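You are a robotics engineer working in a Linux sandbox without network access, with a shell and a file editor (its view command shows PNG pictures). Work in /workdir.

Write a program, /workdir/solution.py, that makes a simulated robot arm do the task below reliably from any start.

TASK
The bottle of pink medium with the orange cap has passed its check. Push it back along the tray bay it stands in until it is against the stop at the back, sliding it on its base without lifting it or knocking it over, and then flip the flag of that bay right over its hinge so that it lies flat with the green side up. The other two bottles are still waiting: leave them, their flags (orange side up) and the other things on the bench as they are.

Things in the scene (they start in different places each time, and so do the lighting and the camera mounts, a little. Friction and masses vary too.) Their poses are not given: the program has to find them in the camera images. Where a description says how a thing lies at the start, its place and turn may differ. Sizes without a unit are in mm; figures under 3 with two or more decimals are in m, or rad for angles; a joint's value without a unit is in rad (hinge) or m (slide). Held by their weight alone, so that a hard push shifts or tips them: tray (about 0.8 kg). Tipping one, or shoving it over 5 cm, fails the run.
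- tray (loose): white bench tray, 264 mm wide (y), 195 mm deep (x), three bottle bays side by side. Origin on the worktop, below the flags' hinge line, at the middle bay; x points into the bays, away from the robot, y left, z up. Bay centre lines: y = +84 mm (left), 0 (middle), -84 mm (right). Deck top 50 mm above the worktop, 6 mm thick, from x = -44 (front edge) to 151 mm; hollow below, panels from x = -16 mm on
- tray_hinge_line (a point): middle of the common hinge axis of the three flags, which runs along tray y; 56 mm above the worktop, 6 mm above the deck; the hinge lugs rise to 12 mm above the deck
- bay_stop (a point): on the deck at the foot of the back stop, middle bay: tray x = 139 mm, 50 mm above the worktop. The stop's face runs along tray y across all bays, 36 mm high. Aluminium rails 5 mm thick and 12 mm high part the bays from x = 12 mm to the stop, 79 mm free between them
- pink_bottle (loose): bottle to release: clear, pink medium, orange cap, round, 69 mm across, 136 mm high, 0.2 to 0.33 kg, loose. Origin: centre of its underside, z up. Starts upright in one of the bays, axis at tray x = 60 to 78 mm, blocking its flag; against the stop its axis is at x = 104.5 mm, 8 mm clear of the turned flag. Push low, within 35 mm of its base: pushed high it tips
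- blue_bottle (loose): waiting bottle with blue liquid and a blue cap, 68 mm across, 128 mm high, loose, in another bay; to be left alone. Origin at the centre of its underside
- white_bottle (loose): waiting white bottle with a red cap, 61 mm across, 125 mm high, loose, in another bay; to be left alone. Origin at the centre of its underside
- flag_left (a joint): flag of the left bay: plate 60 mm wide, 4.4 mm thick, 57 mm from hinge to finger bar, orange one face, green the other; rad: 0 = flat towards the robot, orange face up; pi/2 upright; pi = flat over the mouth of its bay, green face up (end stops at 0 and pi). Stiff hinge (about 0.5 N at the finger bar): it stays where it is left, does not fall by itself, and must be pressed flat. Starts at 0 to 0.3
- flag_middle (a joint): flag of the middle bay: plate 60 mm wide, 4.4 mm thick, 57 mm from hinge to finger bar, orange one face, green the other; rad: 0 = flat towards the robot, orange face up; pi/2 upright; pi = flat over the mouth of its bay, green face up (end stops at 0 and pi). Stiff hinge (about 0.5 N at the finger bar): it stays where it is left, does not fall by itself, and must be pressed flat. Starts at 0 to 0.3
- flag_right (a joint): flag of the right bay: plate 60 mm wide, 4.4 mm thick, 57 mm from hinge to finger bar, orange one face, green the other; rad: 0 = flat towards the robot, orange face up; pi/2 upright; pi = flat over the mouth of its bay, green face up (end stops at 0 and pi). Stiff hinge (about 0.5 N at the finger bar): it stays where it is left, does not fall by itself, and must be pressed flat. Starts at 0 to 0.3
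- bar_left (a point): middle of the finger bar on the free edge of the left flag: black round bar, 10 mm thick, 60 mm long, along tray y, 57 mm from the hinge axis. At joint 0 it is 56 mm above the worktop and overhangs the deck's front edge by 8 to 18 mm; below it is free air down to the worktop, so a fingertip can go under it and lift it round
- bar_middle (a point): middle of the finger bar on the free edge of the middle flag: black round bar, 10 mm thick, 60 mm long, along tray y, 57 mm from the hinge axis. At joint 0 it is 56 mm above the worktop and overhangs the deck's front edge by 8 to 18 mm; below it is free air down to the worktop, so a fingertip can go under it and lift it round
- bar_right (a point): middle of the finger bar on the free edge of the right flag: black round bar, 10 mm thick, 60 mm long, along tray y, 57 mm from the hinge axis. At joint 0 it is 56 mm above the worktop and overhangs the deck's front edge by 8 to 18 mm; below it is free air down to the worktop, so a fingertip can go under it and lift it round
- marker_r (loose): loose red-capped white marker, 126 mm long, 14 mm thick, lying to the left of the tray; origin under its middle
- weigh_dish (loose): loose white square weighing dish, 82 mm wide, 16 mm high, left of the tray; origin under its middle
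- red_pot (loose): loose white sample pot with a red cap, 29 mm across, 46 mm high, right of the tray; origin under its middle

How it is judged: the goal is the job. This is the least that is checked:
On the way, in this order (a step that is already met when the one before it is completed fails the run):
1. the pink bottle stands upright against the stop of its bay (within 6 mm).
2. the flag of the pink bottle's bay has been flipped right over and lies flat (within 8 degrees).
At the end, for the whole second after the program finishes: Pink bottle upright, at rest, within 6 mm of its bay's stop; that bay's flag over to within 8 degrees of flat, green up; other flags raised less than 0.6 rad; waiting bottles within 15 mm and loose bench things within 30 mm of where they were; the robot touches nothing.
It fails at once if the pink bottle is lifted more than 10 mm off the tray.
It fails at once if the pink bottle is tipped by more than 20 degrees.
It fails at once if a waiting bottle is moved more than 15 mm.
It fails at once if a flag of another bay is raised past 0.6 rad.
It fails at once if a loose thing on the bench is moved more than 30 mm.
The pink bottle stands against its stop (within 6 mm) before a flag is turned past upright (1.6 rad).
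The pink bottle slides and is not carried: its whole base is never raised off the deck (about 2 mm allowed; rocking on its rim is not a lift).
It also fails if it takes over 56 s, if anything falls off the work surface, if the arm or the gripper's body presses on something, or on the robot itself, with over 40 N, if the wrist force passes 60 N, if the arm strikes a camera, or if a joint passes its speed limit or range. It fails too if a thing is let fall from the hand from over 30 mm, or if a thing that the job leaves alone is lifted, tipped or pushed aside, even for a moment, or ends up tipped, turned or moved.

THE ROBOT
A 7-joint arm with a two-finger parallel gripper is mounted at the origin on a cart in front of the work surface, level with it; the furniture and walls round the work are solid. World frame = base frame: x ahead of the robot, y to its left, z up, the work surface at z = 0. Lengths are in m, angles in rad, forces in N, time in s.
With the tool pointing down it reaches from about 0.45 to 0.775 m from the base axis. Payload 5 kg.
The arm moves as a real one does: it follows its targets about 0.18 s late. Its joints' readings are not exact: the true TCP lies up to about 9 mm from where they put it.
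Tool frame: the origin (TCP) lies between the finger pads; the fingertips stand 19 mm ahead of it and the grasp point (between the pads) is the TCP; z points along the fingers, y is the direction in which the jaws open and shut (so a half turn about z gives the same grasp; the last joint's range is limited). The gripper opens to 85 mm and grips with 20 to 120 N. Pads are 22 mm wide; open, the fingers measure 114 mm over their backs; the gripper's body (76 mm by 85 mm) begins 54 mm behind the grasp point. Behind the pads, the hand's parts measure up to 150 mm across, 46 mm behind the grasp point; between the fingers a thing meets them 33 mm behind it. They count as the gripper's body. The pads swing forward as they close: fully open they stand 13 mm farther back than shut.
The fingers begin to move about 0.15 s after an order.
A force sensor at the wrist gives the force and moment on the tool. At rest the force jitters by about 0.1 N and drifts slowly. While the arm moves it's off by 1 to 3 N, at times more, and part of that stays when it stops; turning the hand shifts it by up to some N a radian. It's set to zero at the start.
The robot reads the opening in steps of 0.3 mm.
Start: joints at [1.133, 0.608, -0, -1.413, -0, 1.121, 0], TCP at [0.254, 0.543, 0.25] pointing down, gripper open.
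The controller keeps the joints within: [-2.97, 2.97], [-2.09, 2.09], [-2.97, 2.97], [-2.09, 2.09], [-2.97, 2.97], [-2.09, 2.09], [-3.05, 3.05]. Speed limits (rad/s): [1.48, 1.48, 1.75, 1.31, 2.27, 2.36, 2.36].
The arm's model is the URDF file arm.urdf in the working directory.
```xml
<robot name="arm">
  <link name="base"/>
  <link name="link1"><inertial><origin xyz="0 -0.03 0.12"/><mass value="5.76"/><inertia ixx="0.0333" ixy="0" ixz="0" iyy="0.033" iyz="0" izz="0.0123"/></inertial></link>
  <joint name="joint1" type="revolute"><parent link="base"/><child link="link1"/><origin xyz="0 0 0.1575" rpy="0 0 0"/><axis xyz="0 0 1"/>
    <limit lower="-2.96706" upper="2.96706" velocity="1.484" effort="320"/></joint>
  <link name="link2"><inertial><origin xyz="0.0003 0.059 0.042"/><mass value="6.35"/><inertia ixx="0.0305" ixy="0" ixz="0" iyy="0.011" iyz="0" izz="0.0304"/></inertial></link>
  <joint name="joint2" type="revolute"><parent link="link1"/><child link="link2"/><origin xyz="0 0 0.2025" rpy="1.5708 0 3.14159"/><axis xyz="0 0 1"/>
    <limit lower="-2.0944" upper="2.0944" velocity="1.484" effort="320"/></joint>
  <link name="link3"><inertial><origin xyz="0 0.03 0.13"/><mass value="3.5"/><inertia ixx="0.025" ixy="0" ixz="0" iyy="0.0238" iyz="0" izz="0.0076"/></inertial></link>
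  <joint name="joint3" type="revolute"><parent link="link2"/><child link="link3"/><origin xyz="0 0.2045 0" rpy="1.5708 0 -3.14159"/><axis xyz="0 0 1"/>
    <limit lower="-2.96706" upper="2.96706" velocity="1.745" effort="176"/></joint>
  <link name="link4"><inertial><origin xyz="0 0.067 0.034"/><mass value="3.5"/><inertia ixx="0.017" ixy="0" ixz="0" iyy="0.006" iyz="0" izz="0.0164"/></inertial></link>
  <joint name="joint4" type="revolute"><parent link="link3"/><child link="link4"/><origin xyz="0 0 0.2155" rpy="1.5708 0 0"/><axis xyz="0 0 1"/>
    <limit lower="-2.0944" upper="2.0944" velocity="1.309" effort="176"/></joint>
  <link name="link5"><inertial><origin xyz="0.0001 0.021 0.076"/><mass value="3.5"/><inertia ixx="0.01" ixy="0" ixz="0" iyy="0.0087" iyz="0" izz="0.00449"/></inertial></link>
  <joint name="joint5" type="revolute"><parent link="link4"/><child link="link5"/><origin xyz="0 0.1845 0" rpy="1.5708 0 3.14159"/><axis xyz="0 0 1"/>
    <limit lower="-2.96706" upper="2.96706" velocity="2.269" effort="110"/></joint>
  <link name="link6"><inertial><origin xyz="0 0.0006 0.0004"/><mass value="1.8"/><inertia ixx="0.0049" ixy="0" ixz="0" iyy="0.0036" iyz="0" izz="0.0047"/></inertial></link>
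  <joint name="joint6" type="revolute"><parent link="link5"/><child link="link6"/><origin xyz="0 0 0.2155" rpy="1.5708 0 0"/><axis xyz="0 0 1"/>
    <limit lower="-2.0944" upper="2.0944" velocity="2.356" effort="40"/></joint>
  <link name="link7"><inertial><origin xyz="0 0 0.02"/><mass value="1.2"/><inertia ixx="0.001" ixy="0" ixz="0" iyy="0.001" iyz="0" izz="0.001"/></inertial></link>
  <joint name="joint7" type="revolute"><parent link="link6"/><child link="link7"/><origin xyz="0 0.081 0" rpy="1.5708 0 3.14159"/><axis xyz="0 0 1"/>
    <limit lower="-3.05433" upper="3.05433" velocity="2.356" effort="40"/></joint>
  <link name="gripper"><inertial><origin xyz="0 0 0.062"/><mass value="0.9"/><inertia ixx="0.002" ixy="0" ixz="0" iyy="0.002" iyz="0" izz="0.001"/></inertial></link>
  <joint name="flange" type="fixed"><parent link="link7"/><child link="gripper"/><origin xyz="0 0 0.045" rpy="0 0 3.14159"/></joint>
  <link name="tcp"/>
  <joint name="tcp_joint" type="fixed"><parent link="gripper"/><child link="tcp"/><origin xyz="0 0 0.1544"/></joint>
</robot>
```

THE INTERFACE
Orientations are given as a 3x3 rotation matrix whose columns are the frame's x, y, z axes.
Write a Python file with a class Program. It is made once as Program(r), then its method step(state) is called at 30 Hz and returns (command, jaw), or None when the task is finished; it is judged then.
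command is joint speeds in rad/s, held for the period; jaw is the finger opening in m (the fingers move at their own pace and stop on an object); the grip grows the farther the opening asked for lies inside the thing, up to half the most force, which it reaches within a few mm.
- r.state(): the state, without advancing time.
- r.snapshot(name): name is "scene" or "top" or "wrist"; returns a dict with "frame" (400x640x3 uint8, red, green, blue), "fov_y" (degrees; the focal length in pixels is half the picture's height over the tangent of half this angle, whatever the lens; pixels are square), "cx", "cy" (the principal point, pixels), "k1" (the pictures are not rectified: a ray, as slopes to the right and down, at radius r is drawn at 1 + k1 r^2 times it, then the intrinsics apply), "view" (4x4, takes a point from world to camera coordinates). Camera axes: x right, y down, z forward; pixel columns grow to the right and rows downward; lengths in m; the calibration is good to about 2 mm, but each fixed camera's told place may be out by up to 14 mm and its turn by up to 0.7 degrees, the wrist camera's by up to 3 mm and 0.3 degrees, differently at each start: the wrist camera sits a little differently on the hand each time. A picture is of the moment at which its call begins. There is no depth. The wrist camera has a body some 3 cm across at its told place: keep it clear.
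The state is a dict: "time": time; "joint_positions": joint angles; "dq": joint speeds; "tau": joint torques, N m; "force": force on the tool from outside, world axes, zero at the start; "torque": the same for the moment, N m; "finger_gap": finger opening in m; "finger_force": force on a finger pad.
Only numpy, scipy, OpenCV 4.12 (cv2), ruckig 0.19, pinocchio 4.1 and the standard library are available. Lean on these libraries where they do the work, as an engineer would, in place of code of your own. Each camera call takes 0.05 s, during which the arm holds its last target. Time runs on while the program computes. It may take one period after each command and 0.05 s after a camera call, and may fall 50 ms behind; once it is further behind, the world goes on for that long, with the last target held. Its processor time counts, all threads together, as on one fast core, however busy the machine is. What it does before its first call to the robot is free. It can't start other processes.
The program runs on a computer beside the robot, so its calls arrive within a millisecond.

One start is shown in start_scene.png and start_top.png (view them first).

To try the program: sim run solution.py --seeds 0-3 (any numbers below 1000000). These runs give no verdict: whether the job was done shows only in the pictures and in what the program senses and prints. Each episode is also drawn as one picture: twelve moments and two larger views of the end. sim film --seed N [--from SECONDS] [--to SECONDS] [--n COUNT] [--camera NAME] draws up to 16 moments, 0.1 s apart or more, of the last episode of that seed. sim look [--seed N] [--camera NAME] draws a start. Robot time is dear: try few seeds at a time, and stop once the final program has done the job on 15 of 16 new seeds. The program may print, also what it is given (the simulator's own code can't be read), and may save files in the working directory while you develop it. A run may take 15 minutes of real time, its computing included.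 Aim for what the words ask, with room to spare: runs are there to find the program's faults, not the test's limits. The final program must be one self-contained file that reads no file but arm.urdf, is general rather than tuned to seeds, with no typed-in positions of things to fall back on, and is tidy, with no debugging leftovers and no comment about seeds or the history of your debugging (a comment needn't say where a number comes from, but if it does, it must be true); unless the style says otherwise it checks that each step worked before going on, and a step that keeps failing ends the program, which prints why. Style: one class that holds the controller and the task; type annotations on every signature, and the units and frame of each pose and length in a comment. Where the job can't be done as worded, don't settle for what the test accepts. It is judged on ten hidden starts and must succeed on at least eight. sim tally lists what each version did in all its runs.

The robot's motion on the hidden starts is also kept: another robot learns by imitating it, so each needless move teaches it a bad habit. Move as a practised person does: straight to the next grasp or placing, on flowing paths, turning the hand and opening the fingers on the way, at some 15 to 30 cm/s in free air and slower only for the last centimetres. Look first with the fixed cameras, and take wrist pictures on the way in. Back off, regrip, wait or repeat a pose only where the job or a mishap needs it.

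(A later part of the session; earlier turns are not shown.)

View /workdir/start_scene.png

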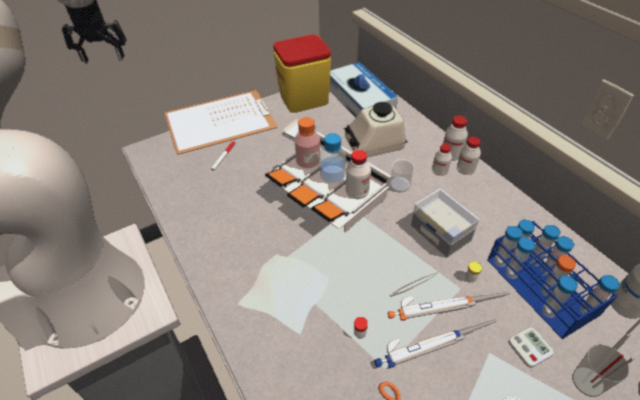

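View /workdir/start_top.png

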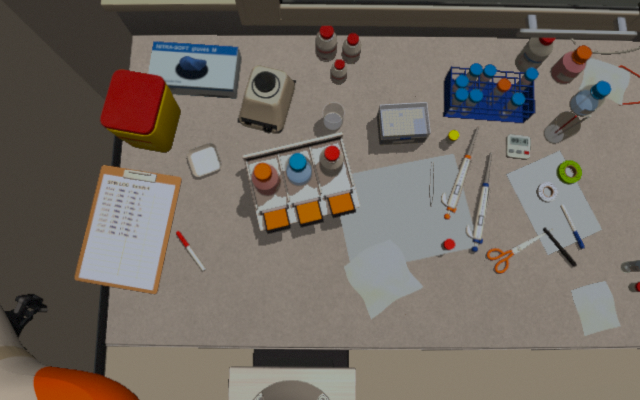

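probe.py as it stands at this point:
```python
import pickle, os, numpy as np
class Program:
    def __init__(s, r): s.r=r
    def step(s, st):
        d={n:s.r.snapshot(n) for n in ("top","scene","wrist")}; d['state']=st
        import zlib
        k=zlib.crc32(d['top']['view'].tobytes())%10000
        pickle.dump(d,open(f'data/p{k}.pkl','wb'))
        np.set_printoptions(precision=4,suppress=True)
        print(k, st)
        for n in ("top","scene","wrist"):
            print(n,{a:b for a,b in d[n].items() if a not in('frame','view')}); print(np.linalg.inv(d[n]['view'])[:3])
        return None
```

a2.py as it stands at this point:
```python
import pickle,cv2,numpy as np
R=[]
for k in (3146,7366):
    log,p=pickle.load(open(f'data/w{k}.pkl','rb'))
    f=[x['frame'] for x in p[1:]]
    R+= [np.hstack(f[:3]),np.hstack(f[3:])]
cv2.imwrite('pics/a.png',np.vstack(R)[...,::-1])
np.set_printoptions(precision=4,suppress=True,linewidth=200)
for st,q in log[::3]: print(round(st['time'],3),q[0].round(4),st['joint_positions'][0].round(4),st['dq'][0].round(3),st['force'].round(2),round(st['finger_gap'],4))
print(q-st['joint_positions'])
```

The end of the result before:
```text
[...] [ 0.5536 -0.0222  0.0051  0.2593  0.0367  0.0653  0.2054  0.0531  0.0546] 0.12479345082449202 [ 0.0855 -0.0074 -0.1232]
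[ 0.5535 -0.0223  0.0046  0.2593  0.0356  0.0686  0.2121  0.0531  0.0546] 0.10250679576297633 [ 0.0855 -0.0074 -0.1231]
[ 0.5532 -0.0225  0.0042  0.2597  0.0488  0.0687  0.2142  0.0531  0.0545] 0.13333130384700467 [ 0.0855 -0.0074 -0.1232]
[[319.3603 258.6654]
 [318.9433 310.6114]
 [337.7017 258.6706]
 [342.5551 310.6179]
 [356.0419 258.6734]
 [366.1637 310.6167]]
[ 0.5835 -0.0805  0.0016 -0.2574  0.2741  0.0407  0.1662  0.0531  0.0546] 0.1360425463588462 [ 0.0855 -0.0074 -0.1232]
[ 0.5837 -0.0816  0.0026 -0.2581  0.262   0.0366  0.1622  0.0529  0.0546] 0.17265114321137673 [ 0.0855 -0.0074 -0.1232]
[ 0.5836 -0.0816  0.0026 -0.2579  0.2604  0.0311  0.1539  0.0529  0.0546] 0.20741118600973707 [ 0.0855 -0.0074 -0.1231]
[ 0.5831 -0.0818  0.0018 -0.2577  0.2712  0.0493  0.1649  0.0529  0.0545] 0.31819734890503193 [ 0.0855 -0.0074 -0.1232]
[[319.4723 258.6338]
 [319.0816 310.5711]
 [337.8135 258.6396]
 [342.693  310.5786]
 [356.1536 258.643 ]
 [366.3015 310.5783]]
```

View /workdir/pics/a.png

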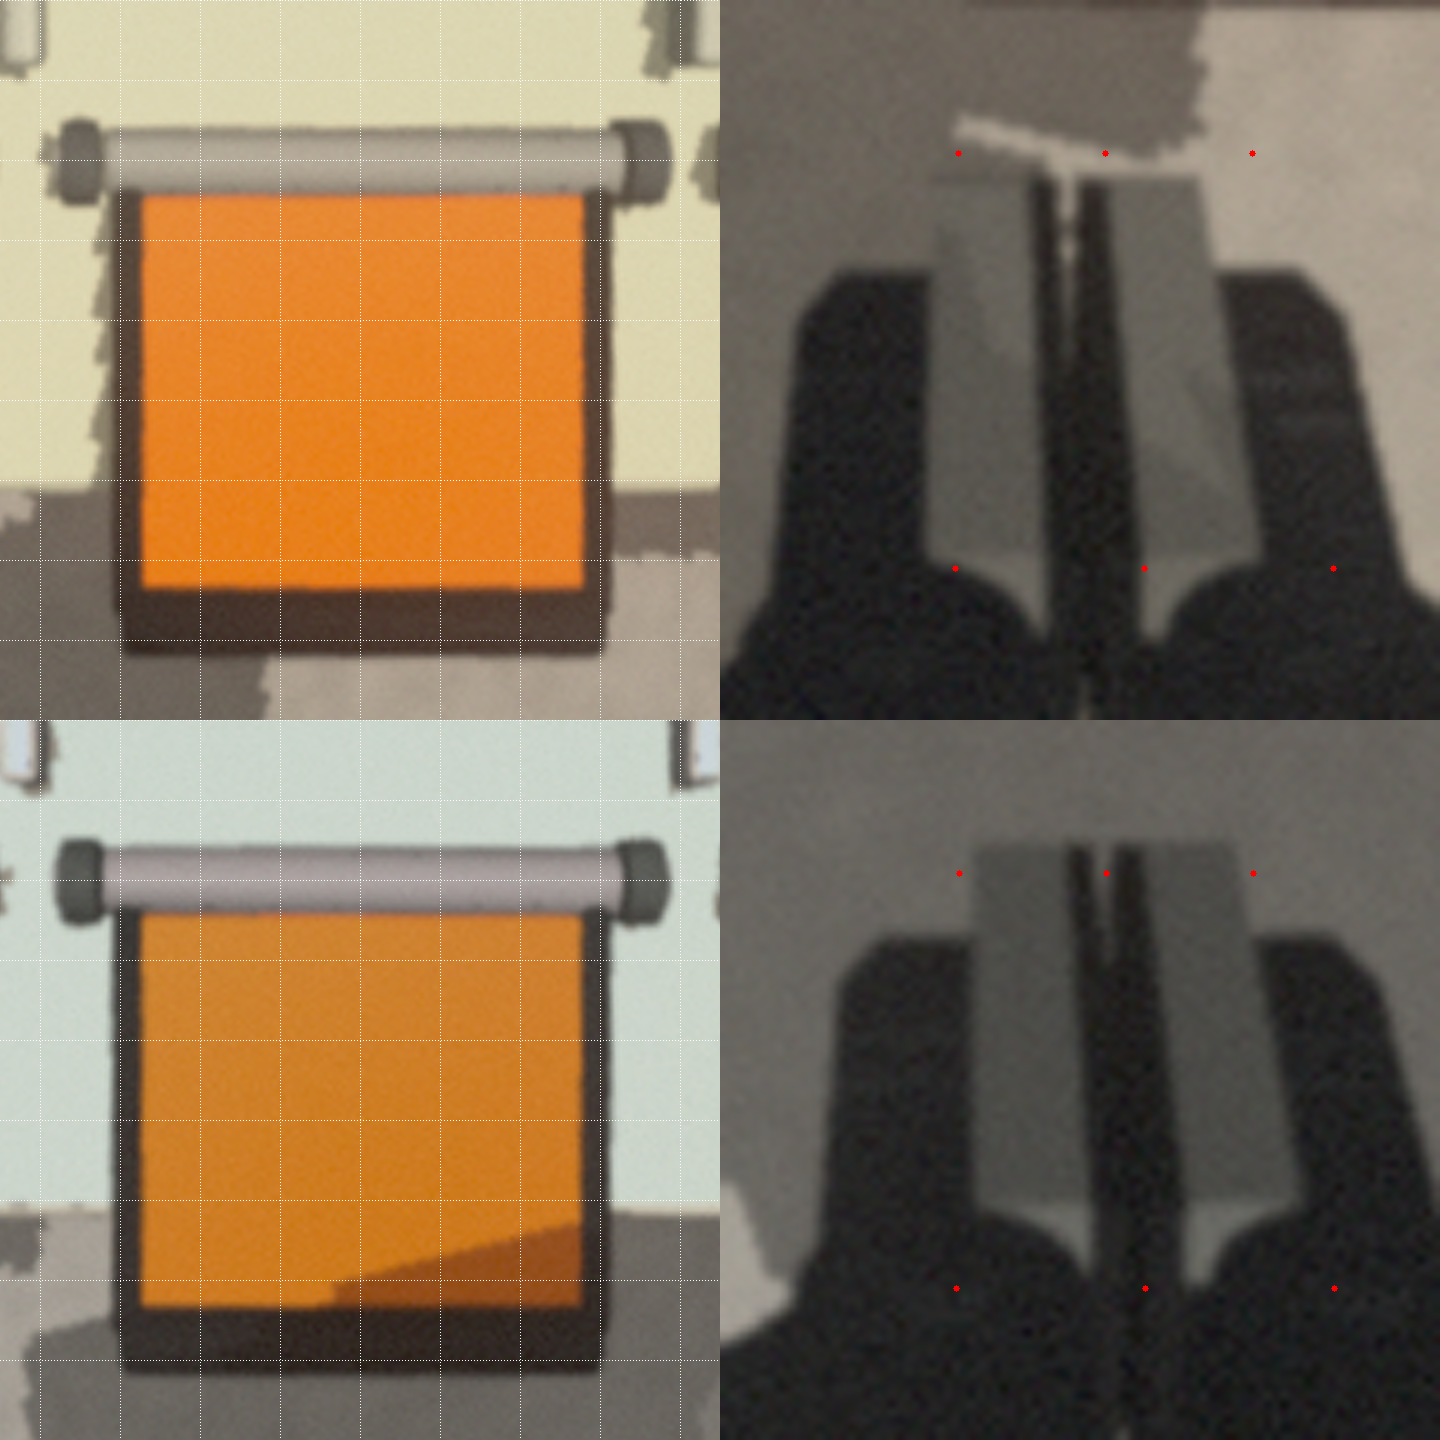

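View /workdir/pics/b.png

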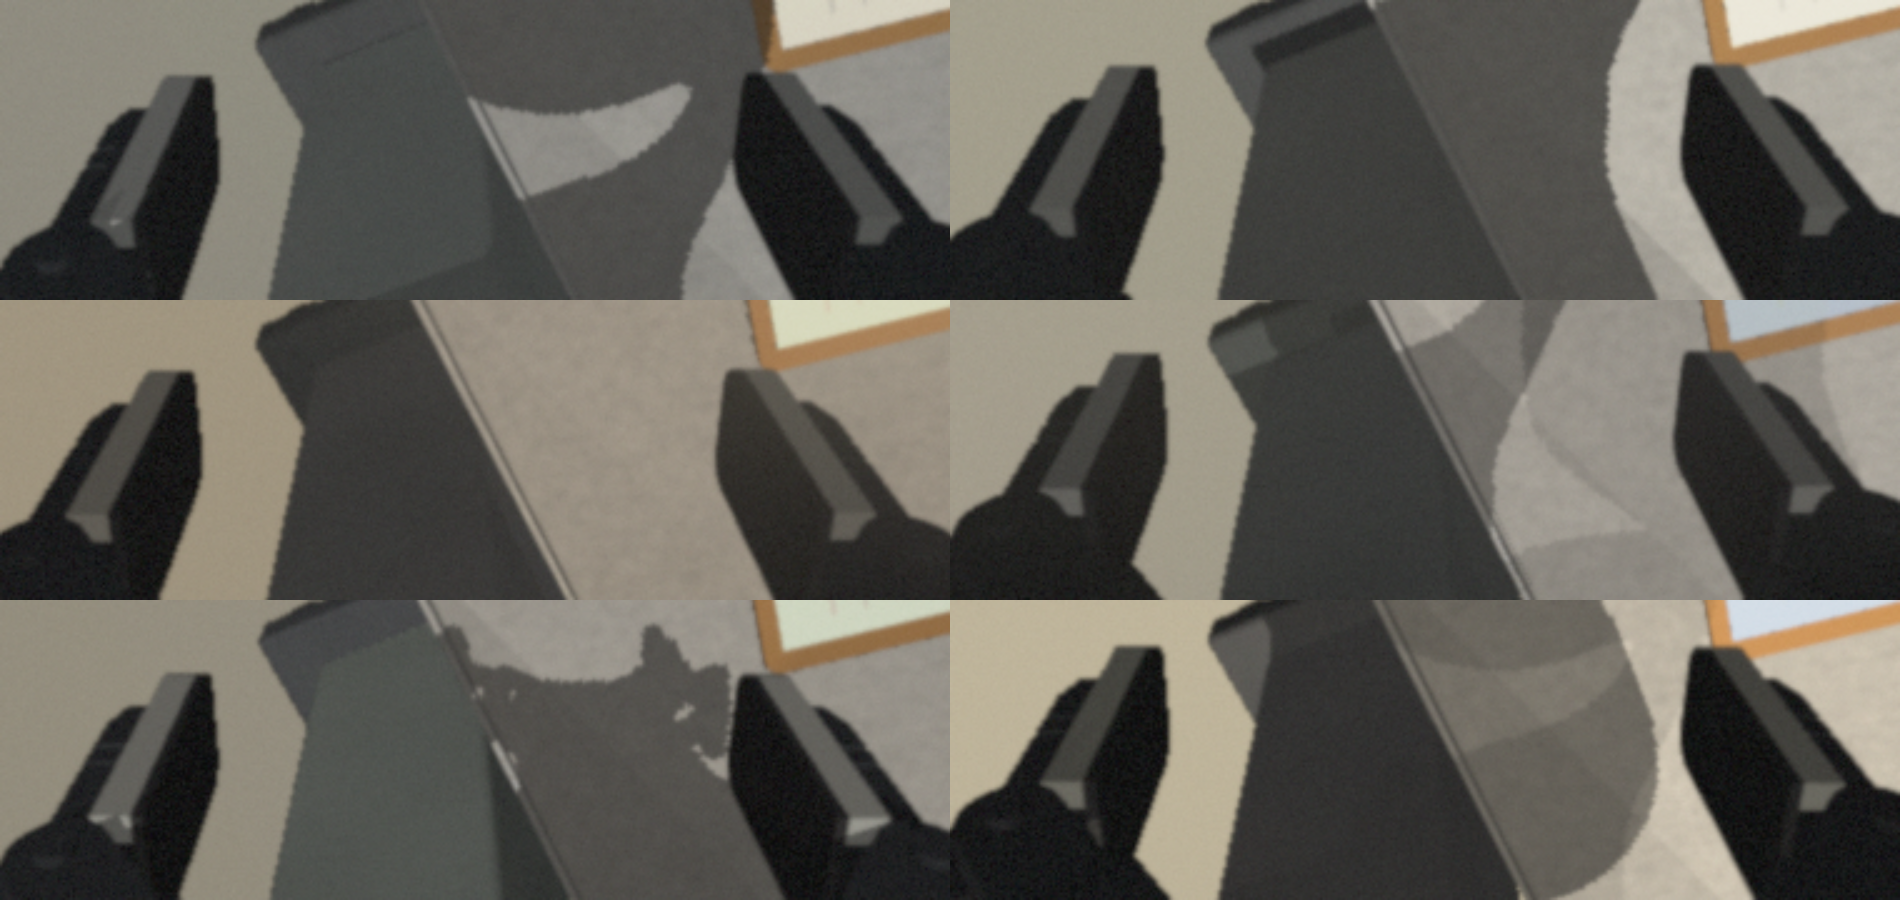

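```bash
cd /workdir; cat > solution.py <<'E'
"""Slide the pink bottle back to its stop, then flip the flag of its bay to green.

The hand stays nearly shut and works as one finger. The top camera finds the tray and the
bottle, a wrist picture taken on the way in refines the tray's pose, and the wrist force
tells when the bottle and the flag have reached their stops.

Units are m, rad, s and N throughout. Frames:
  world  the robot's base frame.
  tray   origin on the worktop below the middle of the hinge line, x into the bays, z up.
         A tray pose is (x, y, z, yaw) in the world.
  bay    the tray frame moved sideways to the centre line of the pink bottle's bay.
  tool   the TCP frame.
A hand pose is (x, y, z, yaw, tilt) in the world: the place of the fingertips' leading edge,
the heading of the hand, and the angle from straight down at which the fingers should point
ahead. Near the base the elbow's range allows less tilt, and the hand takes what it can get.
"""
from collections import deque
from itertools import combinations
from typing import Any, Callable, Generator, Optional

import cv2
import numpy as np
import pinocchio as pin
from numpy.typing import ArrayLike
from scipy.interpolate import BSpline, make_interp_spline
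from scipy.ndimage import map_coordinates
from scipy.optimize import least_squares

Command = tuple[np.ndarray, float]  # joint speeds (rad/s), finger opening (m)
Motion = Generator[Command, None, Any]

# Tray and bottle: lengths in m, tray frame.
BAY_PITCH = 0.084
BAY_Y = BAY_PITCH * np.array([1.0, 0.0, -1.0])
BAY_NAMES = ("left", "middle", "right")
DECK_Z = 0.050
HINGE_Z = 0.056
STOP_X = 0.139
BOTTLE_RADIUS = 0.0345
CAP_Z = 0.176  # middle of the pink bottle's cap
PUSH_Z = DECK_Z + 0.027
PUSHED_X = STOP_X - 2 * BOTTLE_RADIUS  # front of the bottle when it is at the stop

# Flag: lengths in m, from its hinge axis and the plate's middle plane.
FLAG_LENGTH = 0.057
BAR_RADIUS = 0.005
PLATE_HALF = 0.0022
FACE_NEAR, FACE_FAR, FACE_WIDTH = 0.0045, 0.053, 0.0546  # coloured face, measured in pictures

# Hand and arm.
PERIOD = 1 / 30  # s
JAW = 0.006  # m
EDGE = np.array([0.011, 0.0, 0.019])  # m, tool frame: leading edge of the fingertips
PAD_WIDTH = 0.022  # m
WRIST_TO_TCP = 0.2804  # m
SHOULDER = np.array([0.0, 0.0, 0.36])  # m, world
MIN_WRIST_DISTANCE = 0.4225  # m from the shoulder: keeps the elbow inside its range
IK_JOINTS = [0, 1, 2, 3, 5, 6]  # joint 5 stays put, which avoids the wrist singularity
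LOOK_TILT = 0.2  # rad
WORK_TILT = 0.5  # rad

# Speeds in m/s, acceleration in m/s^2.
FREE_SPEED, FLIP_SPEED, PUSH_SPEED, TOUCH_SPEED = 0.28, 0.12, 0.05, 0.01
ACCELERATION = 0.7
TURN_LENGTH = 0.2  # m of path that a radian of hand turn counts for

SIGHT_ERROR = 0.004  # m: allowance for where the wrist camera puts things
STOP_FORCE = 2.5  # N: a rise that means a stop has been reached
JAM_FORCE = 15.0  # N: a change that interrupts any move
ATTEMPTS = 3

# OpenCV HSV ranges, and RGB weights that make each colour stand out from grey.
COLOURS = {
    "orange": ((6, 150, 60), (25, 255, 255), (1.0, 0.0, -1.0)),
    "green": ((45, 100, 35), (90, 255, 255), (-1.0, 1.0, 0.0)),
}


class Program:
    """Perception, arm controller and task; the task is a generator of commands."""

    def __init__(self, r: Any) -> None:
        self.robot = r
        self.model = pin.buildModelFromUrdf("arm.urdf")
        self.data = self.model.createData()
        self.tcp = self.model.getFrameId("tcp")
        self.state = r.state()
        self.joints = np.array(self.state["joint_positions"])  # rad, as commanded
        self.target = self.hand_pose()  # hand pose, as commanded
        self.velocity = np.zeros(5)  # rate of the commanded hand pose
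        self.tray = np.zeros(4)  # tray pose
        self.flags = np.zeros(3)  # rad, left to right
        self.bay = 0  # index of the pink bottle's bay
        self.bottle = np.zeros(2)  # m, bay frame: x, y of the pink bottle's axis at the start
        self.commands = self.task()

    def step(self, state: dict) -> Optional[Command]:
        self.state = state
        try:
            return next(self.commands, None)
        except RuntimeError as reason:
            print(f"Stopped: {reason}")
            return None

    # ---- Task ----

    def task(self) -> Motion:
        if not any(self.survey() for _ in range(ATTEMPTS)):
            raise RuntimeError("the top camera shows no tray with an orange-capped bottle")
        yield from self.approach()

        for _ in range(ATTEMPTS):
            if (yield from self.push_bottle()):
                break
            print("The bottle was not felt to reach its stop.")
            yield from self.withdraw()
            yield from self.look_again()
        else:
            raise RuntimeError("the bottle could not be pushed to its stop")

        bar_z = HINGE_Z + FLAG_LENGTH * np.sin(self.flags[self.bay])
        for attempt in range(ATTEMPTS):
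            pressed = yield from self.flip_flag(bar_z, reach=0.003 + 0.002 * attempt)
            yield from self.withdraw()
            if self.flag_is_flat(pressed):
                print(f"Done: bottle at its stop and flag green in the {BAY_NAMES[self.bay]} bay.")
                return
            print("The flag does not lie flat with its green side up.")
            bar_z = HINGE_Z + FLAG_LENGTH  # it may have been left upright
        raise RuntimeError("the flag could not be flipped")

    def approach(self) -> Motion:
        """Swing round the base towards the bay's mouth and sight the tray without stopping."""
        ending = self.in_bay([[-0.055, 0.06, 0.21], [-0.05, 0, 0.17], [-0.04, 0, 0.12]], LOOK_TILT)
        middle = (self.target + ending[0]) / 2
        radius = (np.hypot(*self.target[:2]) + np.hypot(*ending[0, :2])) / 2
        middle[:2] *= radius**2 / (middle[:2] @ middle[:2])
        path = self.curve([self.target, middle, *ending])
        yield from self.follow([(path, FREE_SPEED)], until=lambda: self.target[2] < 0.155)
        if not self.locate_tray():
            yield from self.look_again()

    def look_again(self) -> Motion:
        """Sight the tray from above its middle, farther back at each try."""
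        for attempt in range(ATTEMPTS):
            view = self.in_bay([-0.05 - 0.02 * attempt, -BAY_Y[self.bay], 0.2], LOOK_TILT)
            yield from self.follow([(self.curve_from_here(view), FREE_SPEED)])
            if self.locate_tray():
                return
        raise RuntimeError("the wrist camera cannot make out the flags")

    def push_bottle(self) -> Motion:
        """Push low on the bottle; True if its stop is felt where it should be."""
        front, side = self.bottle[0] - BOTTLE_RADIUS, self.bottle[1]
        lead, start, near, beyond = self.in_bay([
            [front - 0.030, side, PUSH_Z + 0.006],
            [front - 0.006, side, PUSH_Z],
            [PUSHED_X - SIGHT_ERROR, side, PUSH_Z],
            [PUSHED_X + 1.5 * SIGHT_ERROR, side, PUSH_Z]])
        inwards = self.heading(self.tray[3])[:, 0]
        felt = yield from self.follow(
            [(self.curve_from_here([lead, start]), FREE_SPEED),
             (self.curve([start, near]), PUSH_SPEED),
             (self.curve([near, beyond]), TOUCH_SPEED)],
            until=self.stop_detector(near[:3], inwards))
        if felt:
            # Touch places the tray along the bay better than the camera does.
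            self.tray[:3] += inwards * ((self.hand_pose()[:3] - self.tray[:3]) @ inwards - PUSHED_X)
        return felt

    def flip_flag(self, bar_z: float, reach: float) -> Motion:
        """Come back over the bar, scoop it up and round; True if the flag's end stop is felt.

        bar_z is the height of the bar to be cleared on the way, and reach is how far past
        the bar's estimated place the fingers sweep (m, bay frame).
        """
        sweep, rising = self.flip_sweep(reach)
        entry, near = sweep[0], sweep[-1]
        clear_x = -FLAG_LENGTH - BAR_RADIUS - 0.014
        over_z = bar_z + BAR_RADIUS + 0.028
        back = self.in_bay([[0.02, 0, over_z], [clear_x + 0.025, 0, over_z],
                            [clear_x, 0, over_z - 0.008], [clear_x, 0, entry[2] + 0.015],
                            [entry[0] - 0.008, 0, entry[2] - 0.005], entry - 0.005 * rising, entry])
        press = self.in_bay([near, near - [0, 0, 2.5 * SIGHT_ERROR]])
        lift = np.searchsorted(np.maximum.accumulate(sweep[:, 2]), entry[2] + 0.025)
        return (yield from self.follow(
            [(self.curve_from_here(back), FREE_SPEED),
             (self.in_bay(sweep[:lift + 1]), 1.5 * PUSH_SPEED),
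             (self.in_bay(sweep[lift:]), FLIP_SPEED),
             (self.curve(press), TOUCH_SPEED)],
            until=self.stop_detector(press[0, :3], np.array([0.0, 0.0, -1.0]))))

    def flip_sweep(self, reach: float) -> tuple[np.ndarray, np.ndarray]:
        """Points of the fingertips' edge (m, bay frame) for the flip, and its first direction.

        The fingers' sloping front meets the bar along the bar's own arc and lifts it. Their
        edge then spirals in along the plate, so that it never drags against the bar.
        """
        bar, flat = self.in_bay([[-FLAG_LENGTH, 0, HINGE_Z], [0.045, 0, HINGE_Z + 0.01]])
        tilt = self.reachable_tilt(bar)
        front = np.array([np.cos(tilt), 0, np.sin(tilt)])
        along = np.array([np.sin(tilt), 0, -np.cos(tilt)])
        overlap = 0.009  # m of finger that stay below the bar
        centre = np.array([reach, 0, HINGE_Z]) - BAR_RADIUS * front + overlap * along

        # An upright hand needs a slanting run-in to close the gap to the bar.
        first = max(self.flags[self.bay], 0.27 - tilt, 0.0)
        rising = np.array([np.sin(first), 0, np.cos(first)])
        run_in = np.clip(0.01 / np.sin(first + tilt), 0.012, 0.025)
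        lift = centre + FLAG_LENGTH * self.spoke(np.linspace(first, np.pi / 2, 60))
        line = lift[0] - np.outer(np.linspace(run_in, 0, 20, endpoint=False), rising)

        # The tilted fingertips press the plate flat with their trailing edge.
        height = PLATE_HALF + PAD_WIDTH * np.sin(self.reachable_tilt(flat)) + SIGHT_ERROR
        share = np.linspace(0, 1, 60)[1:]
        radii = lift[-1, 2] - HINGE_Z - 0.003 * share**2
        angles = np.pi / 2 + share * np.arccos(height / radii[-1])
        lower = [lift[-1, 0], 0, HINGE_Z] + radii[:, None] * self.spoke(angles)
        return np.vstack([line, lift, lower]), rising

    def withdraw(self) -> Motion:
        """Draw the fingers back along their own line until they are clear above the tray."""
        tilt = self.reachable_tilt(self.target)
        end = self.target.copy()
        end[:3] += self.heading(end[3]) @ [-np.tan(tilt), 0, 1] * max(0.15 - end[2], 0.01)
        end[4] = LOOK_TILT
        yield from self.follow([(self.curve([self.target, end]), FREE_SPEED)])

    def stop_detector(self, near: np.ndarray, direction: np.ndarray) -> Callable[[], bool]:
        """A test for a sharp rise of resistance along direction from about near on (m, world)."""
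        history: deque[float] = deque(maxlen=15)

        def felt() -> bool:
            history.append(-self.state["force"] @ direction)
            close = (self.hand_pose()[:3] - near) @ direction > -0.001
            return bool(close and history[-1] - np.median(history) > STOP_FORCE)

        return felt

    # ---- Perception ----

    def survey(self) -> bool:
        """Find the row of three flags, and the orange cap behind one, with the top camera."""
        shot = self.robot.snapshot("top")
        _, _, stats, pixels = cv2.connectedComponentsWithStats(self.colour_mask(shot, "orange"))
        points = self.back_project(shot, pixels, HINGE_Z + 0.006)
        depths = points @ shot["view"][2, :3] + shot["view"][2, 3]
        areas = stats[:, cv2.CC_STAT_AREA] * (depths / self.lens(shot)[0][0, 0])**2
        sizes = areas / (FACE_WIDTH * (FACE_FAR - FACE_NEAR))  # 1 is the size of a flag's face
        blobs = sorted(np.flatnonzero((sizes > 0.35) & (sizes < 1.5)), key=lambda i: -points[i, 1])
        for row in combinations(blobs, 3):
            faces = points[list(row)]
            across = faces[0] - faces[2]
            yaw = np.arctan2(-across[0], across[1])
            axes = self.heading(yaw)
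            if np.abs(faces - faces.mean(0) - np.outer(BAY_Y, axes[:, 1])).max() > 0.01:
                continue
            origin = faces.mean(0) * [1, 1, 0] + axes[:, 0] * (FACE_NEAR + FACE_FAR) / 2
            caps = (self.back_project(shot, pixels, CAP_Z) - origin) @ axes
            for x, y, _ in caps[[i for i in blobs if i not in row]]:
                bay = int(np.argmin(np.abs(BAY_Y - y)))
                if BOTTLE_RADIUS < x < STOP_X - BOTTLE_RADIUS and abs(y - BAY_Y[bay]) < 0.02:
                    self.tray, self.bay = np.append(origin, yaw), bay
                    self.bottle = np.array([x, np.clip(y - BAY_Y[bay], -0.005, 0.005)])
                    return True
        return False

    def locate_tray(self) -> bool:
        """Refine the tray's pose and the flags' angles from a wrist picture."""
        fit = self.fit_tray(self.robot.snapshot("wrist"), self.flags)
        if fit is not None:
            self.tray, self.flags = fit
        return fit is not None

    def flag_is_flat(self, pressed: bool) -> bool:
        """Look for the green face; if the end stop was not felt, its angle is judged strictly."""
        flags = self.flags.copy()
        flags[self.bay] = np.pi
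        fit = self.fit_tray(self.robot.snapshot("wrist"), flags)
        return fit is not None and np.pi - fit[1][self.bay] < (0.12 if pressed else 0.06)

    def fit_tray(self, shot: dict, flags: np.ndarray) -> Optional[tuple[np.ndarray, np.ndarray]]:
        """Fit the tray pose and flag angles (rad) to the faces, starting from the angles given.

        None unless the pink bottle's flag and at least one more are seen whole and fit well.
        """
        colours = ["orange" if angle < np.pi / 2 else "green" for angle in flags]
        quads = {colour: self.find_quads(shot, colour) for colour in set(colours)}
        pairs = []  # flag, its corners in the picture, and the shift of the tray this implies
        for flag, colour in enumerate(colours):
            middle = self.face_corners(self.tray, flag, flags[flag]).mean(0)
            pairs += [(flag, quad, self.back_project(shot, quad, middle[2]).mean(0) - middle)
                      for quad in quads[colour]]
        matches = [({f: quad for f, quad, s in pairs if np.linalg.norm(s - shift) < 0.02}, shift)
                   for _, _, shift in pairs if np.linalg.norm(shift) < 0.06]
        if not matches:
            return None
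        seen, shift = max(matches, key=lambda match: (len(match[0]), -np.linalg.norm(match[1])))
        if self.bay not in seen or len(seen) < 2:
            return None
        pixels = np.vstack(list(seen.values()))

        def residuals(x: np.ndarray) -> np.ndarray:
            corners = np.vstack([self.face_corners(x[:4], f, a) for f, a in zip(seen, x[4:])])
            return (self.project(shot, corners) - pixels).ravel()

        guess = np.r_[self.tray[:3] + shift, self.tray[3], flags[list(seen)]]
        fit = least_squares(residuals, guess, method="lm", xtol=1e-5)
        if np.sqrt(np.mean(fit.fun**2)) > 1.2:  # pixels
            return None
        angles = flags.copy()
        angles[list(seen)] = fit.x[4:]
        return fit.x[:4], angles

    def face_corners(self, tray: np.ndarray, flag: int, angle: float) -> np.ndarray:
        """Corners of a flag's upper face (m, world), clockwise from its far left one."""
        radii, normal = [FACE_NEAR, FACE_NEAR, FACE_FAR, FACE_FAR], self.spoke(angle + np.pi / 2)
        if angle > np.pi / 2:
            radii, normal = radii[::-1], -normal
        corners = np.outer(radii, self.spoke(angle)) + PLATE_HALF * normal + [0, 0, HINGE_Z]
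        corners[:, 1] = BAY_Y[flag] + FACE_WIDTH / 2 * np.array([1, -1, -1, 1])
        return corners @ self.heading(tray[3]).T + tray[:3]

    def find_quads(self, shot: dict, colour: str) -> list[np.ndarray]:
        """Corners (pixels, clockwise from top left) of each whole four-sided patch of a colour."""
        mask = self.colour_mask(shot, colour)
        chroma = cv2.transform(shot["frame"], np.array([COLOURS[colour][2]])).astype(np.float32)
        quads = []
        for contour in cv2.findContours(mask, cv2.RETR_EXTERNAL, cv2.CHAIN_APPROX_SIMPLE)[0]:
            area = cv2.contourArea(contour)
            cropped = contour.min() < 2 or (contour + 3 > mask.shape[::-1]).any()
            hull = cv2.convexHull(contour)
            if area < 1200 or cropped or len(hull) < 4:
                continue
            quad = cv2.approxPolyN(hull.astype(np.float32), 4).reshape(-1, 2)
            if len(quad) != 4 or area < 0.88 * cv2.contourArea(quad):
                continue
            right, down = (quad - quad.mean(0)).T
            quad = quad[np.argsort(np.arctan2(down, right))]
            lines = [self.edge_line(chroma, a, b) for a, b in zip(quad, np.roll(quad, -1, 0))]
            corners = np.cross(np.roll(lines, 1, 0), lines)
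            quads.append(corners[:, :2] / corners[:, 2:])
        return quads

    @staticmethod
    def edge_line(chroma: np.ndarray, a: np.ndarray, b: np.ndarray) -> np.ndarray:
        """The homogeneous line along which a patch's colour ends, near its side a-b (pixels)."""
        outwards = np.array([b[1] - a[1], a[0] - b[0]]) / np.linalg.norm(b - a)
        grid = (a + np.linspace(0.12, 0.88, 20)[:, None, None] * (b - a)
                + np.linspace(-5, 5, 21)[:, None] * outwards)
        profiles = map_coordinates(chroma, [grid[..., 1], grid[..., 0]], order=1, mode="nearest")
        weights = np.minimum(np.diff(profiles), -1e-3)[..., None]**2
        points = (weights * (grid[:, 1:] + grid[:, :-1]) / 2).sum(1) / weights.sum(1)
        dx, dy, x, y = cv2.fitLine(points.astype(np.float32), cv2.DIST_HUBER, 0, 0.01, 0.01).ravel()
        return np.cross([x, y, 1.0], [dx, dy, 0.0])

    @staticmethod
    def colour_mask(shot: dict, colour: str) -> np.ndarray:
        return cv2.inRange(cv2.cvtColor(shot["frame"], cv2.COLOR_RGB2HSV), *COLOURS[colour][:2])

    @staticmethod
    def lens(shot: dict) -> tuple[np.ndarray, np.ndarray]:
        """Camera matrix and distortion coefficients as OpenCV takes them."""
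        focal = shot["frame"].shape[0] / 2 / np.tan(np.radians(shot["fov_y"]) / 2)
        matrix = np.array([[focal, 0, shot["cx"]], [0, focal, shot["cy"]], [0, 0, 1]])
        return matrix, np.array([shot["k1"], 0, 0, 0])

    def project(self, shot: dict, points: np.ndarray) -> np.ndarray:
        """Pixels at which points (m, world) are seen."""
        in_camera = points @ shot["view"][:3, :3].T + shot["view"][:3, 3]
        return cv2.projectPoints(in_camera, np.zeros(3), np.zeros(3), *self.lens(shot))[0][:, 0]

    def back_project(self, shot: dict, pixels: np.ndarray, height: float) -> np.ndarray:
        """Points (m, world) at which the pixels' rays reach a height (m, world)."""
        slopes = cv2.undistortPoints(pixels.reshape(-1, 1, 2), *self.lens(shot))[:, 0]
        camera = np.linalg.inv(shot["view"])
        rays = np.c_[slopes, np.ones(len(slopes))] @ camera[:3, :3].T
        return camera[:3, 3] + rays * (height - camera[2, 3]) / rays[:, 2:]

    # ---- Geometry ----

    @staticmethod
    def heading(yaw: float) -> np.ndarray:
        """Rotation about the vertical."""
        return pin.rpy.rpyToMatrix(0.0, 0.0, yaw)

    @staticmethod
    def spoke(angle: ArrayLike) -> np.ndarray:
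        """Unit vectors (tray frame) from a flag's hinge to its bar at these flag angles."""
        return np.stack([-np.cos(angle), np.zeros_like(angle), np.sin(angle)], axis=-1)

    def in_bay(self, points: ArrayLike, tilt: float = WORK_TILT) -> np.ndarray:
        """Hand poses that face into the bay with the fingertips' edge at points (m, bay frame)."""
        in_tray = np.atleast_2d(points) + [0, BAY_Y[self.bay], 0]
        places = in_tray @ self.heading(self.tray[3]).T + self.tray[:3]
        return np.c_[places, np.tile([self.tray[3], tilt], (len(places), 1))]

    @staticmethod
    def curve(poses: ArrayLike) -> np.ndarray:
        """Hand poses along the B-spline that has these hand poses as control points."""
        degree = min(3, len(poses) - 1)
        knots = np.pad(np.linspace(0, 1, len(poses) - degree + 1), degree, mode="edge")
        return BSpline(knots, np.array(poses), degree)(np.linspace(0, 1, 30 * len(poses)))

    def curve_from_here(self, poses: ArrayLike) -> np.ndarray:
        """A curve that sets off in the direction in which the hand is moving."""
        onwards = [self.target + 0.12 * self.velocity] if self.velocity.any() else []
        return self.curve([self.target, *onwards, *poses])

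    # ---- Controller ----

    def follow(self, legs: list[tuple[np.ndarray, float]],
               until: Callable[[], bool] = lambda: False) -> Motion:
        """Move through legs of (hand poses, top speed); True if until ended the move.

        A jam ends the move too. After any contact the target is put back on the hand itself,
        which lags behind it, so that the arm stops pressing.
        """
        trajectory, duration = self.schedule(legs)
        force_before = self.state["force"]
        lag = 0.2  # s that the arm needs to catch up at the end
        for time in np.arange(PERIOD, duration + lag, PERIOD):
            pose = trajectory(min(time, duration))
            self.target, self.velocity = pose, (pose - self.target) / PERIOD
            speeds = (self.solve_joints(pose) - self.joints) / PERIOD
            speeds /= max(1.0, np.max(np.abs(speeds) / (0.8 * self.model.velocityLimit)))
            self.joints = self.joints + speeds * PERIOD
            yield speeds, JAW

            reached = until()
            jammed = np.linalg.norm(self.state["force"] - force_before) > JAM_FORCE
            touched = reached and np.linalg.norm(self.velocity[:3]) < PUSH_SPEED
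            if touched or jammed:
                self.target[:3], self.velocity = self.hand_pose()[:3], np.zeros(5)
            if reached or jammed:
                return reached
        return False

    def schedule(self, legs: list[tuple[np.ndarray, float]]) -> tuple[BSpline, float]:
        """Hand pose against time, and the duration, for the quickest pass that ends at rest."""
        poses = np.vstack([legs[0][0][:1]] + [leg[1:] for leg, _ in legs])
        limits = np.concatenate([np.full(len(leg) - 1, speed) for leg, speed in legs])
        turns = np.c_[poses[:, 3], self.reachable_tilt(poses)]
        steps = np.diff(np.c_[poses[:, :3], TURN_LENGTH * turns], axis=0)
        lengths = np.linalg.norm(steps, axis=1) + 1e-9
        bends = np.linalg.norm(np.diff(steps / lengths[:, None], axis=0), axis=1)
        curvature = bends / ((lengths[1:] + lengths[:-1]) / 2) + 1e-9

        # Squared speeds: capped by each leg and by bends, then by speeding up and by braking.
        caps = np.minimum(np.minimum(limits[1:], limits[:-1])**2, ACCELERATION / curvature)
        squares = np.r_[self.velocity[:3] @ self.velocity[:3], caps, 0.0]
        gain = 2 * ACCELERATION * np.r_[0.0, np.cumsum(lengths)]
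        squares = np.minimum.accumulate(squares - gain) + gain
        squares = np.minimum.accumulate((squares + gain)[::-1])[::-1] - gain
        speeds = np.sqrt(np.maximum(squares, 0.0))
        times = np.r_[0.0, np.cumsum(2 * lengths / (speeds[1:] + speeds[:-1]))]
        return make_interp_spline(times, poses, k=1), times[-1]

    @staticmethod
    def reachable_tilt(poses: np.ndarray) -> np.ndarray:
        """Tilts of hand poses, eased down where the wrist would come too near the shoulder."""
        offset, yaw, wanted = poses[..., :3] - SHOULDER, poses[..., 3], poses[..., 4]
        ahead, down = offset[..., 0] * np.cos(yaw) + offset[..., 1] * np.sin(yaw), -offset[..., 2]
        hand = np.hypot(EDGE[0], WRIST_TO_TCP + EDGE[2])  # m from the wrist to the edge
        cosine = (((offset**2).sum(-1) + hand**2 - MIN_WRIST_DISTANCE**2)
                  / (2 * hand * np.hypot(ahead, down)))
        most = np.arctan2(ahead, down) - np.arccos(np.minimum(cosine, 1)) - np.arcsin(EDGE[0] / hand)
        ease = 0.025  # rad
        return -ease * np.logaddexp(-wanted / ease, -most / ease)

    def solve_joints(self, pose: np.ndarray) -> np.ndarray:
        """Joint angles for a hand pose, by Newton steps from the commanded ones."""
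        rotation = pin.rpy.rpyToMatrix(np.pi, -float(self.reachable_tilt(pose)), pose[3])
        goal = pin.SE3(rotation, pose[:3] - rotation @ EDGE)
        joints = self.joints.copy()
        for _ in range(3):
            error = pin.log6(self.tool_frame(joints).actInv(goal)).vector
            jacobian = pin.computeFrameJacobian(self.model, self.data, joints, self.tcp)
            joints[IK_JOINTS] += np.linalg.lstsq(jacobian[:, IK_JOINTS], error, rcond=1e-3)[0]
        return joints

    def tool_frame(self, joints: np.ndarray) -> pin.SE3:
        """The tool frame in the world at these joint angles."""
        pin.framesForwardKinematics(self.model, self.data, joints)
        return self.data.oMf[self.tcp].copy()

    def hand_pose(self) -> np.ndarray:
        """The hand pose according to the joint readings."""
        tool = self.tool_frame(np.asarray(self.state["joint_positions"]))
        _, pitch, yaw = pin.rpy.matrixToRpy(tool.rotation)
        return np.r_[tool.act(EDGE), yaw, -pitch]
E
cat > logger.txt <<'E'

import pickle, zlib, time as _t
_Base=Program
class _R:
    def __init__(s,r): s.r=r; s.pics=[]
    def state(s): return s.r.state()
    def snapshot(s,n):
        st=s.r.state(); d=s.r.snapshot(n); s.pics.append(dict(d,name=n,st=st)); return d
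class Program(_Base):
    def __init__(s,r):
        s.log=[]; s.fits=[]; super().__init__(_R(r))
    def fit_tray(s,shot,flags):
        f=super().fit_tray(shot,flags); s.fits.append((s.tray.copy(),None if f is None else np.r_[f[0],f[1]])); return f
    def step(s,st):
        t=_t.process_time(); c=super().step(st); t=_t.process_time()-t
        s.log.append(dict(st,target=s.target.copy(),pose=s.hand_pose(),tray=s.tray.copy(),cpu=t,cmd=None if c is None else c[0]))
        if c is None:
            s.robot.snapshot('top'); s.robot.snapshot('scene')
            k=zlib.crc32(s.robot.pics[0]['view'].tobytes())%100000; print('log',k)
            pickle.dump(dict(log=s.log,pics=s.robot.pics,fits=s.fits,bay=s.bay,bottle=s.bottle),open(f'data/r{k}.pkl','wb'))
        return c
E
cat > offline.py <<'E'
# kinematic dry run: reach, joint speeds and planar clearances over extreme tray poses
import numpy as np, pickle, itertools, solution as S, time
np.set_printoptions(precision=4,suppress=True,linewidth=200)
q0=np.array([1.133,.608,0,-1.413,0,1.121,0])
class R:
    def state(s): return dict(joint_positions=q0,force=np.zeros(3))
    def snapshot(s,n): return s.d[n]
r=R()
for k in [2488,3146,1251,5151,7366,8329]:
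    r.d=pickle.load(open(f'data/p{k}.pkl','rb'));p=S.Program(r);print(p.survey(),p.tray,p.bay,p.bottle)
    if k in(3146,7366):
        for s in pickle.load(open(f'data/w{k}.pkl','rb'))[1][1:]:
            t=time.time();print('   ',p.fit_tray(s,p.flags),round(time.time()-t,3))
for x,y,yaw,bay,a in [(.53,0,.33,0,0),(.53,0,.33,0,.3),(.53,-.08,.33,0,0),(.53,-.13,.33,2,0),(.6,-.13,-.33,2,.3),(.6,.06,-.33,0,0),(.6,.06,-.33,0,.3),(.53,.06,-.33,2,.1)]:
    T=np.array([x,y,0,yaw])
    class P(S.Program):
        def survey(s): s.tray=T+[-.02,.015,0,.01];s.bay=bay;s.bottle=np.array([.06,0]);return True
        def locate_tray(s): s.tray=T.copy();s.flags[:]=a;return True
        def flag_is_flat(s,p): return p
    p=P(r);st=r.state();Q=[q0]*6;V=[];H=[];ph=0
    while (c:=p.step(st)) is not None:
        Q.append(Q[-1]+c[0]/30);V.append(abs(c[0])/p.model.velocityLimit);st=dict(joint_positions=Q[-6]);p.state=st;h=p.hand_pose()
        b=(h[:3]-T[:3])@p.heading(yaw);f=np.zeros(3)
        if b[2]<.1 and b[0]>.07: f=-p.heading(yaw)[:,0]*(b[0]-.07)*8000;ph=1
        if b[0]>.02 and b[2]-.022*np.sin(h[4])<.0582: f[2]=8000*(.0582-b[2]+.022*np.sin(h[4]))
        st['force']=f;H.append([b[0],b[2],h[4],ph])
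    H=np.array(H);lo=H[:,1].argmin();n=np.c_[np.cos(H[:,2]),np.sin(H[:,2])];t=n[:,::-1]*[-1,1]
    def dist(c):
        d=c-H[:,:2];u=(d*n).sum(1);v=(d*t).sum(1);return np.hypot(u-np.clip(u,-.022,0),v-np.clip(v,0,.06))*1e3
    db=dist(np.array([-.057*np.cos(a),.056+.057*np.sin(a)]))-5
    print(len(V)/30,'q4',abs(np.array(Q)[:,3]).max().round(3),'v',np.max(V).round(2),'hook tilt',H[lo,2].round(2),'lowz',H[lo,1].round(3),'bar clr',db[:lo].min().round(1),db[lo:lo+14].round(0),'barrel',(dist(np.array([0,.056]))-4).min().round(1),'deck',dist(np.array([-.044,.05])).min().round(1))
E
python3 offline.py
```

```text
True [ 0.548  -0.0763  0.     -0.3016] 1 [0.0696 0.002 ]
True [ 0.5353 -0.0038  0.      0.2765] 0 [ 0.0645 -0.0025]
    (array([ 0.5524, -0.0202,  0.004 ,  0.2597]), array([0.0634, 0.0708, 0.2114])) 0.007
    (array([ 0.553 , -0.0213,  0.0044,  0.2594]), array([0.0571, 0.0734, 0.2138])) 0.006
    (array([ 0.5535, -0.0222,  0.0051,  0.2594]), array([0.0432, 0.072 , 0.2051])) 0.006
    (array([ 0.5534, -0.0223,  0.0046,  0.2593]), array([0.0459, 0.0748, 0.2133])) 0.006
    (array([ 0.5532, -0.0225,  0.0042,  0.2597]), array([0.0506, 0.0701, 0.2147])) 0.006
    (array([ 0.553 , -0.0229,  0.0045,  0.2589]), array([0.0523, 0.    , 0.211 ])) 0.005
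True [ 0.586  -0.0576  0.      0.0613] 2 [ 0.0667 -0.0021]
True [ 0.5417 -0.1251  0.      0.0458] 2 [0.0684 0.002 ]
True [ 0.5616 -0.0741  0.     -0.2692] 0 [ 0.0676 -0.0013]
    (array([ 0.5831, -0.0792,  0.001 , -0.2573]), array([0.269 , 0.0397, 0.    ])) 0.006
    (array([ 0.5835, -0.0805,  0.0016, -0.2576]), array([0.2726, 0.0446, 0.1662])) 0.007
    (array([ 0.5837, -0.0816,  0.0024, -0.2582]), array([0.2649, 0.0358, 0.1659])) 0.007
    (array([ 0.5836, -0.0816,  0.0024, -0.2579]), array([0.2656, 0.0321, 0.1561])) 0.007
    (array([ 0.5831, -0.0819,  0.0017, -0.2578]), array([0.2729, 0.045 , 0.1657])) 0.007
    (array([ 0.5836, -0.0818,  0.0026, -0.2575]), array([0.2653, 0.    , 0.1669])) 0.005
True [ 0.5458  0.0418  0.     -0.1446] 1 [0.059 0.002]
Done: bottle at its stop and flag green in the left bay.
9.4 q4 2.06 v 0.54 hook tilt 0.05 lowz 0.03 bar clr 5.2 [ 4.  3.  2.  1.  0. -0. -1. -2. -2. -3. -4. -4. -5. -3.] barrel 9.7 deck 14.0
Done: bottle at its stop and flag green in the left bay.
9.4 q4 2.06 v 0.54 hook tilt 0.04 lowz 0.036 bar clr 9.8 [ 8.  7.  6.  5.  4.  3.  3.  2.  1.  0. -1. -1. -2. -3.] barrel 9.7 deck 14.8
Done: bottle at its stop and flag green in the left bay.
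9.7 q4 2.06 v 0.5 hook tilt 0.04 lowz 0.03 bar clr 5.3 [ 4.  3.  2.  1.  0. -0. -1. -2. -2. -3. -3. -4. -5. -2.] barrel 9.9 deck 14.3
Done: bottle at its stop and flag green in the right bay.
10.366666666666667 q4 1.993 v 0.53 hook tilt 0.5 lowz 0.021 bar clr 12.7 [11. 10.  8.  7.  6.  5.  3.  2.  1. -0. -1. -3. -4. -5.] barrel 6.5 deck 9.4
Done: bottle at its stop and flag green in the right bay.
10.3 q4 2.06 v 0.62 hook tilt 0.41 lowz 0.044 bar clr 13.2 [12. 11.  9.  7.  6.  4.  3.  1. -1. -2. -4. -5. -5. -5.] barrel 6.5 deck 11.4
Done: bottle at its stop and flag green in the left bay.
9.266666666666667 q4 1.935 v 0.52 hook tilt 0.5 lowz 0.021 bar clr 12.7 [11. 10.  8.  7.  6.  5.  3.  2.  1. -0. -1. -3. -4. -5.] barrel 6.5 deck 9.4
Done: bottle at its stop and flag green in the left bay.
9.066666666666666 q4 1.939 v 0.51 hook tilt 0.5 lowz 0.045 bar clr 14.0 [13. 11. 10.  8.  6.  4.  2.  0. -1. -3. -5. -5. -5. -5.] barrel 6.5 deck 10.3
Done: bottle at its stop and flag green in the right bay.
9.933333333333334 q4 2.06 v 0.79 hook tilt 0.03 lowz 0.03 bar clr 6.5 [ 5.  4.  3.  2.  1.  1. -0. -1. -1. -2. -3. -3. -4. -4.] barrel 10.0 deck 14.2
```

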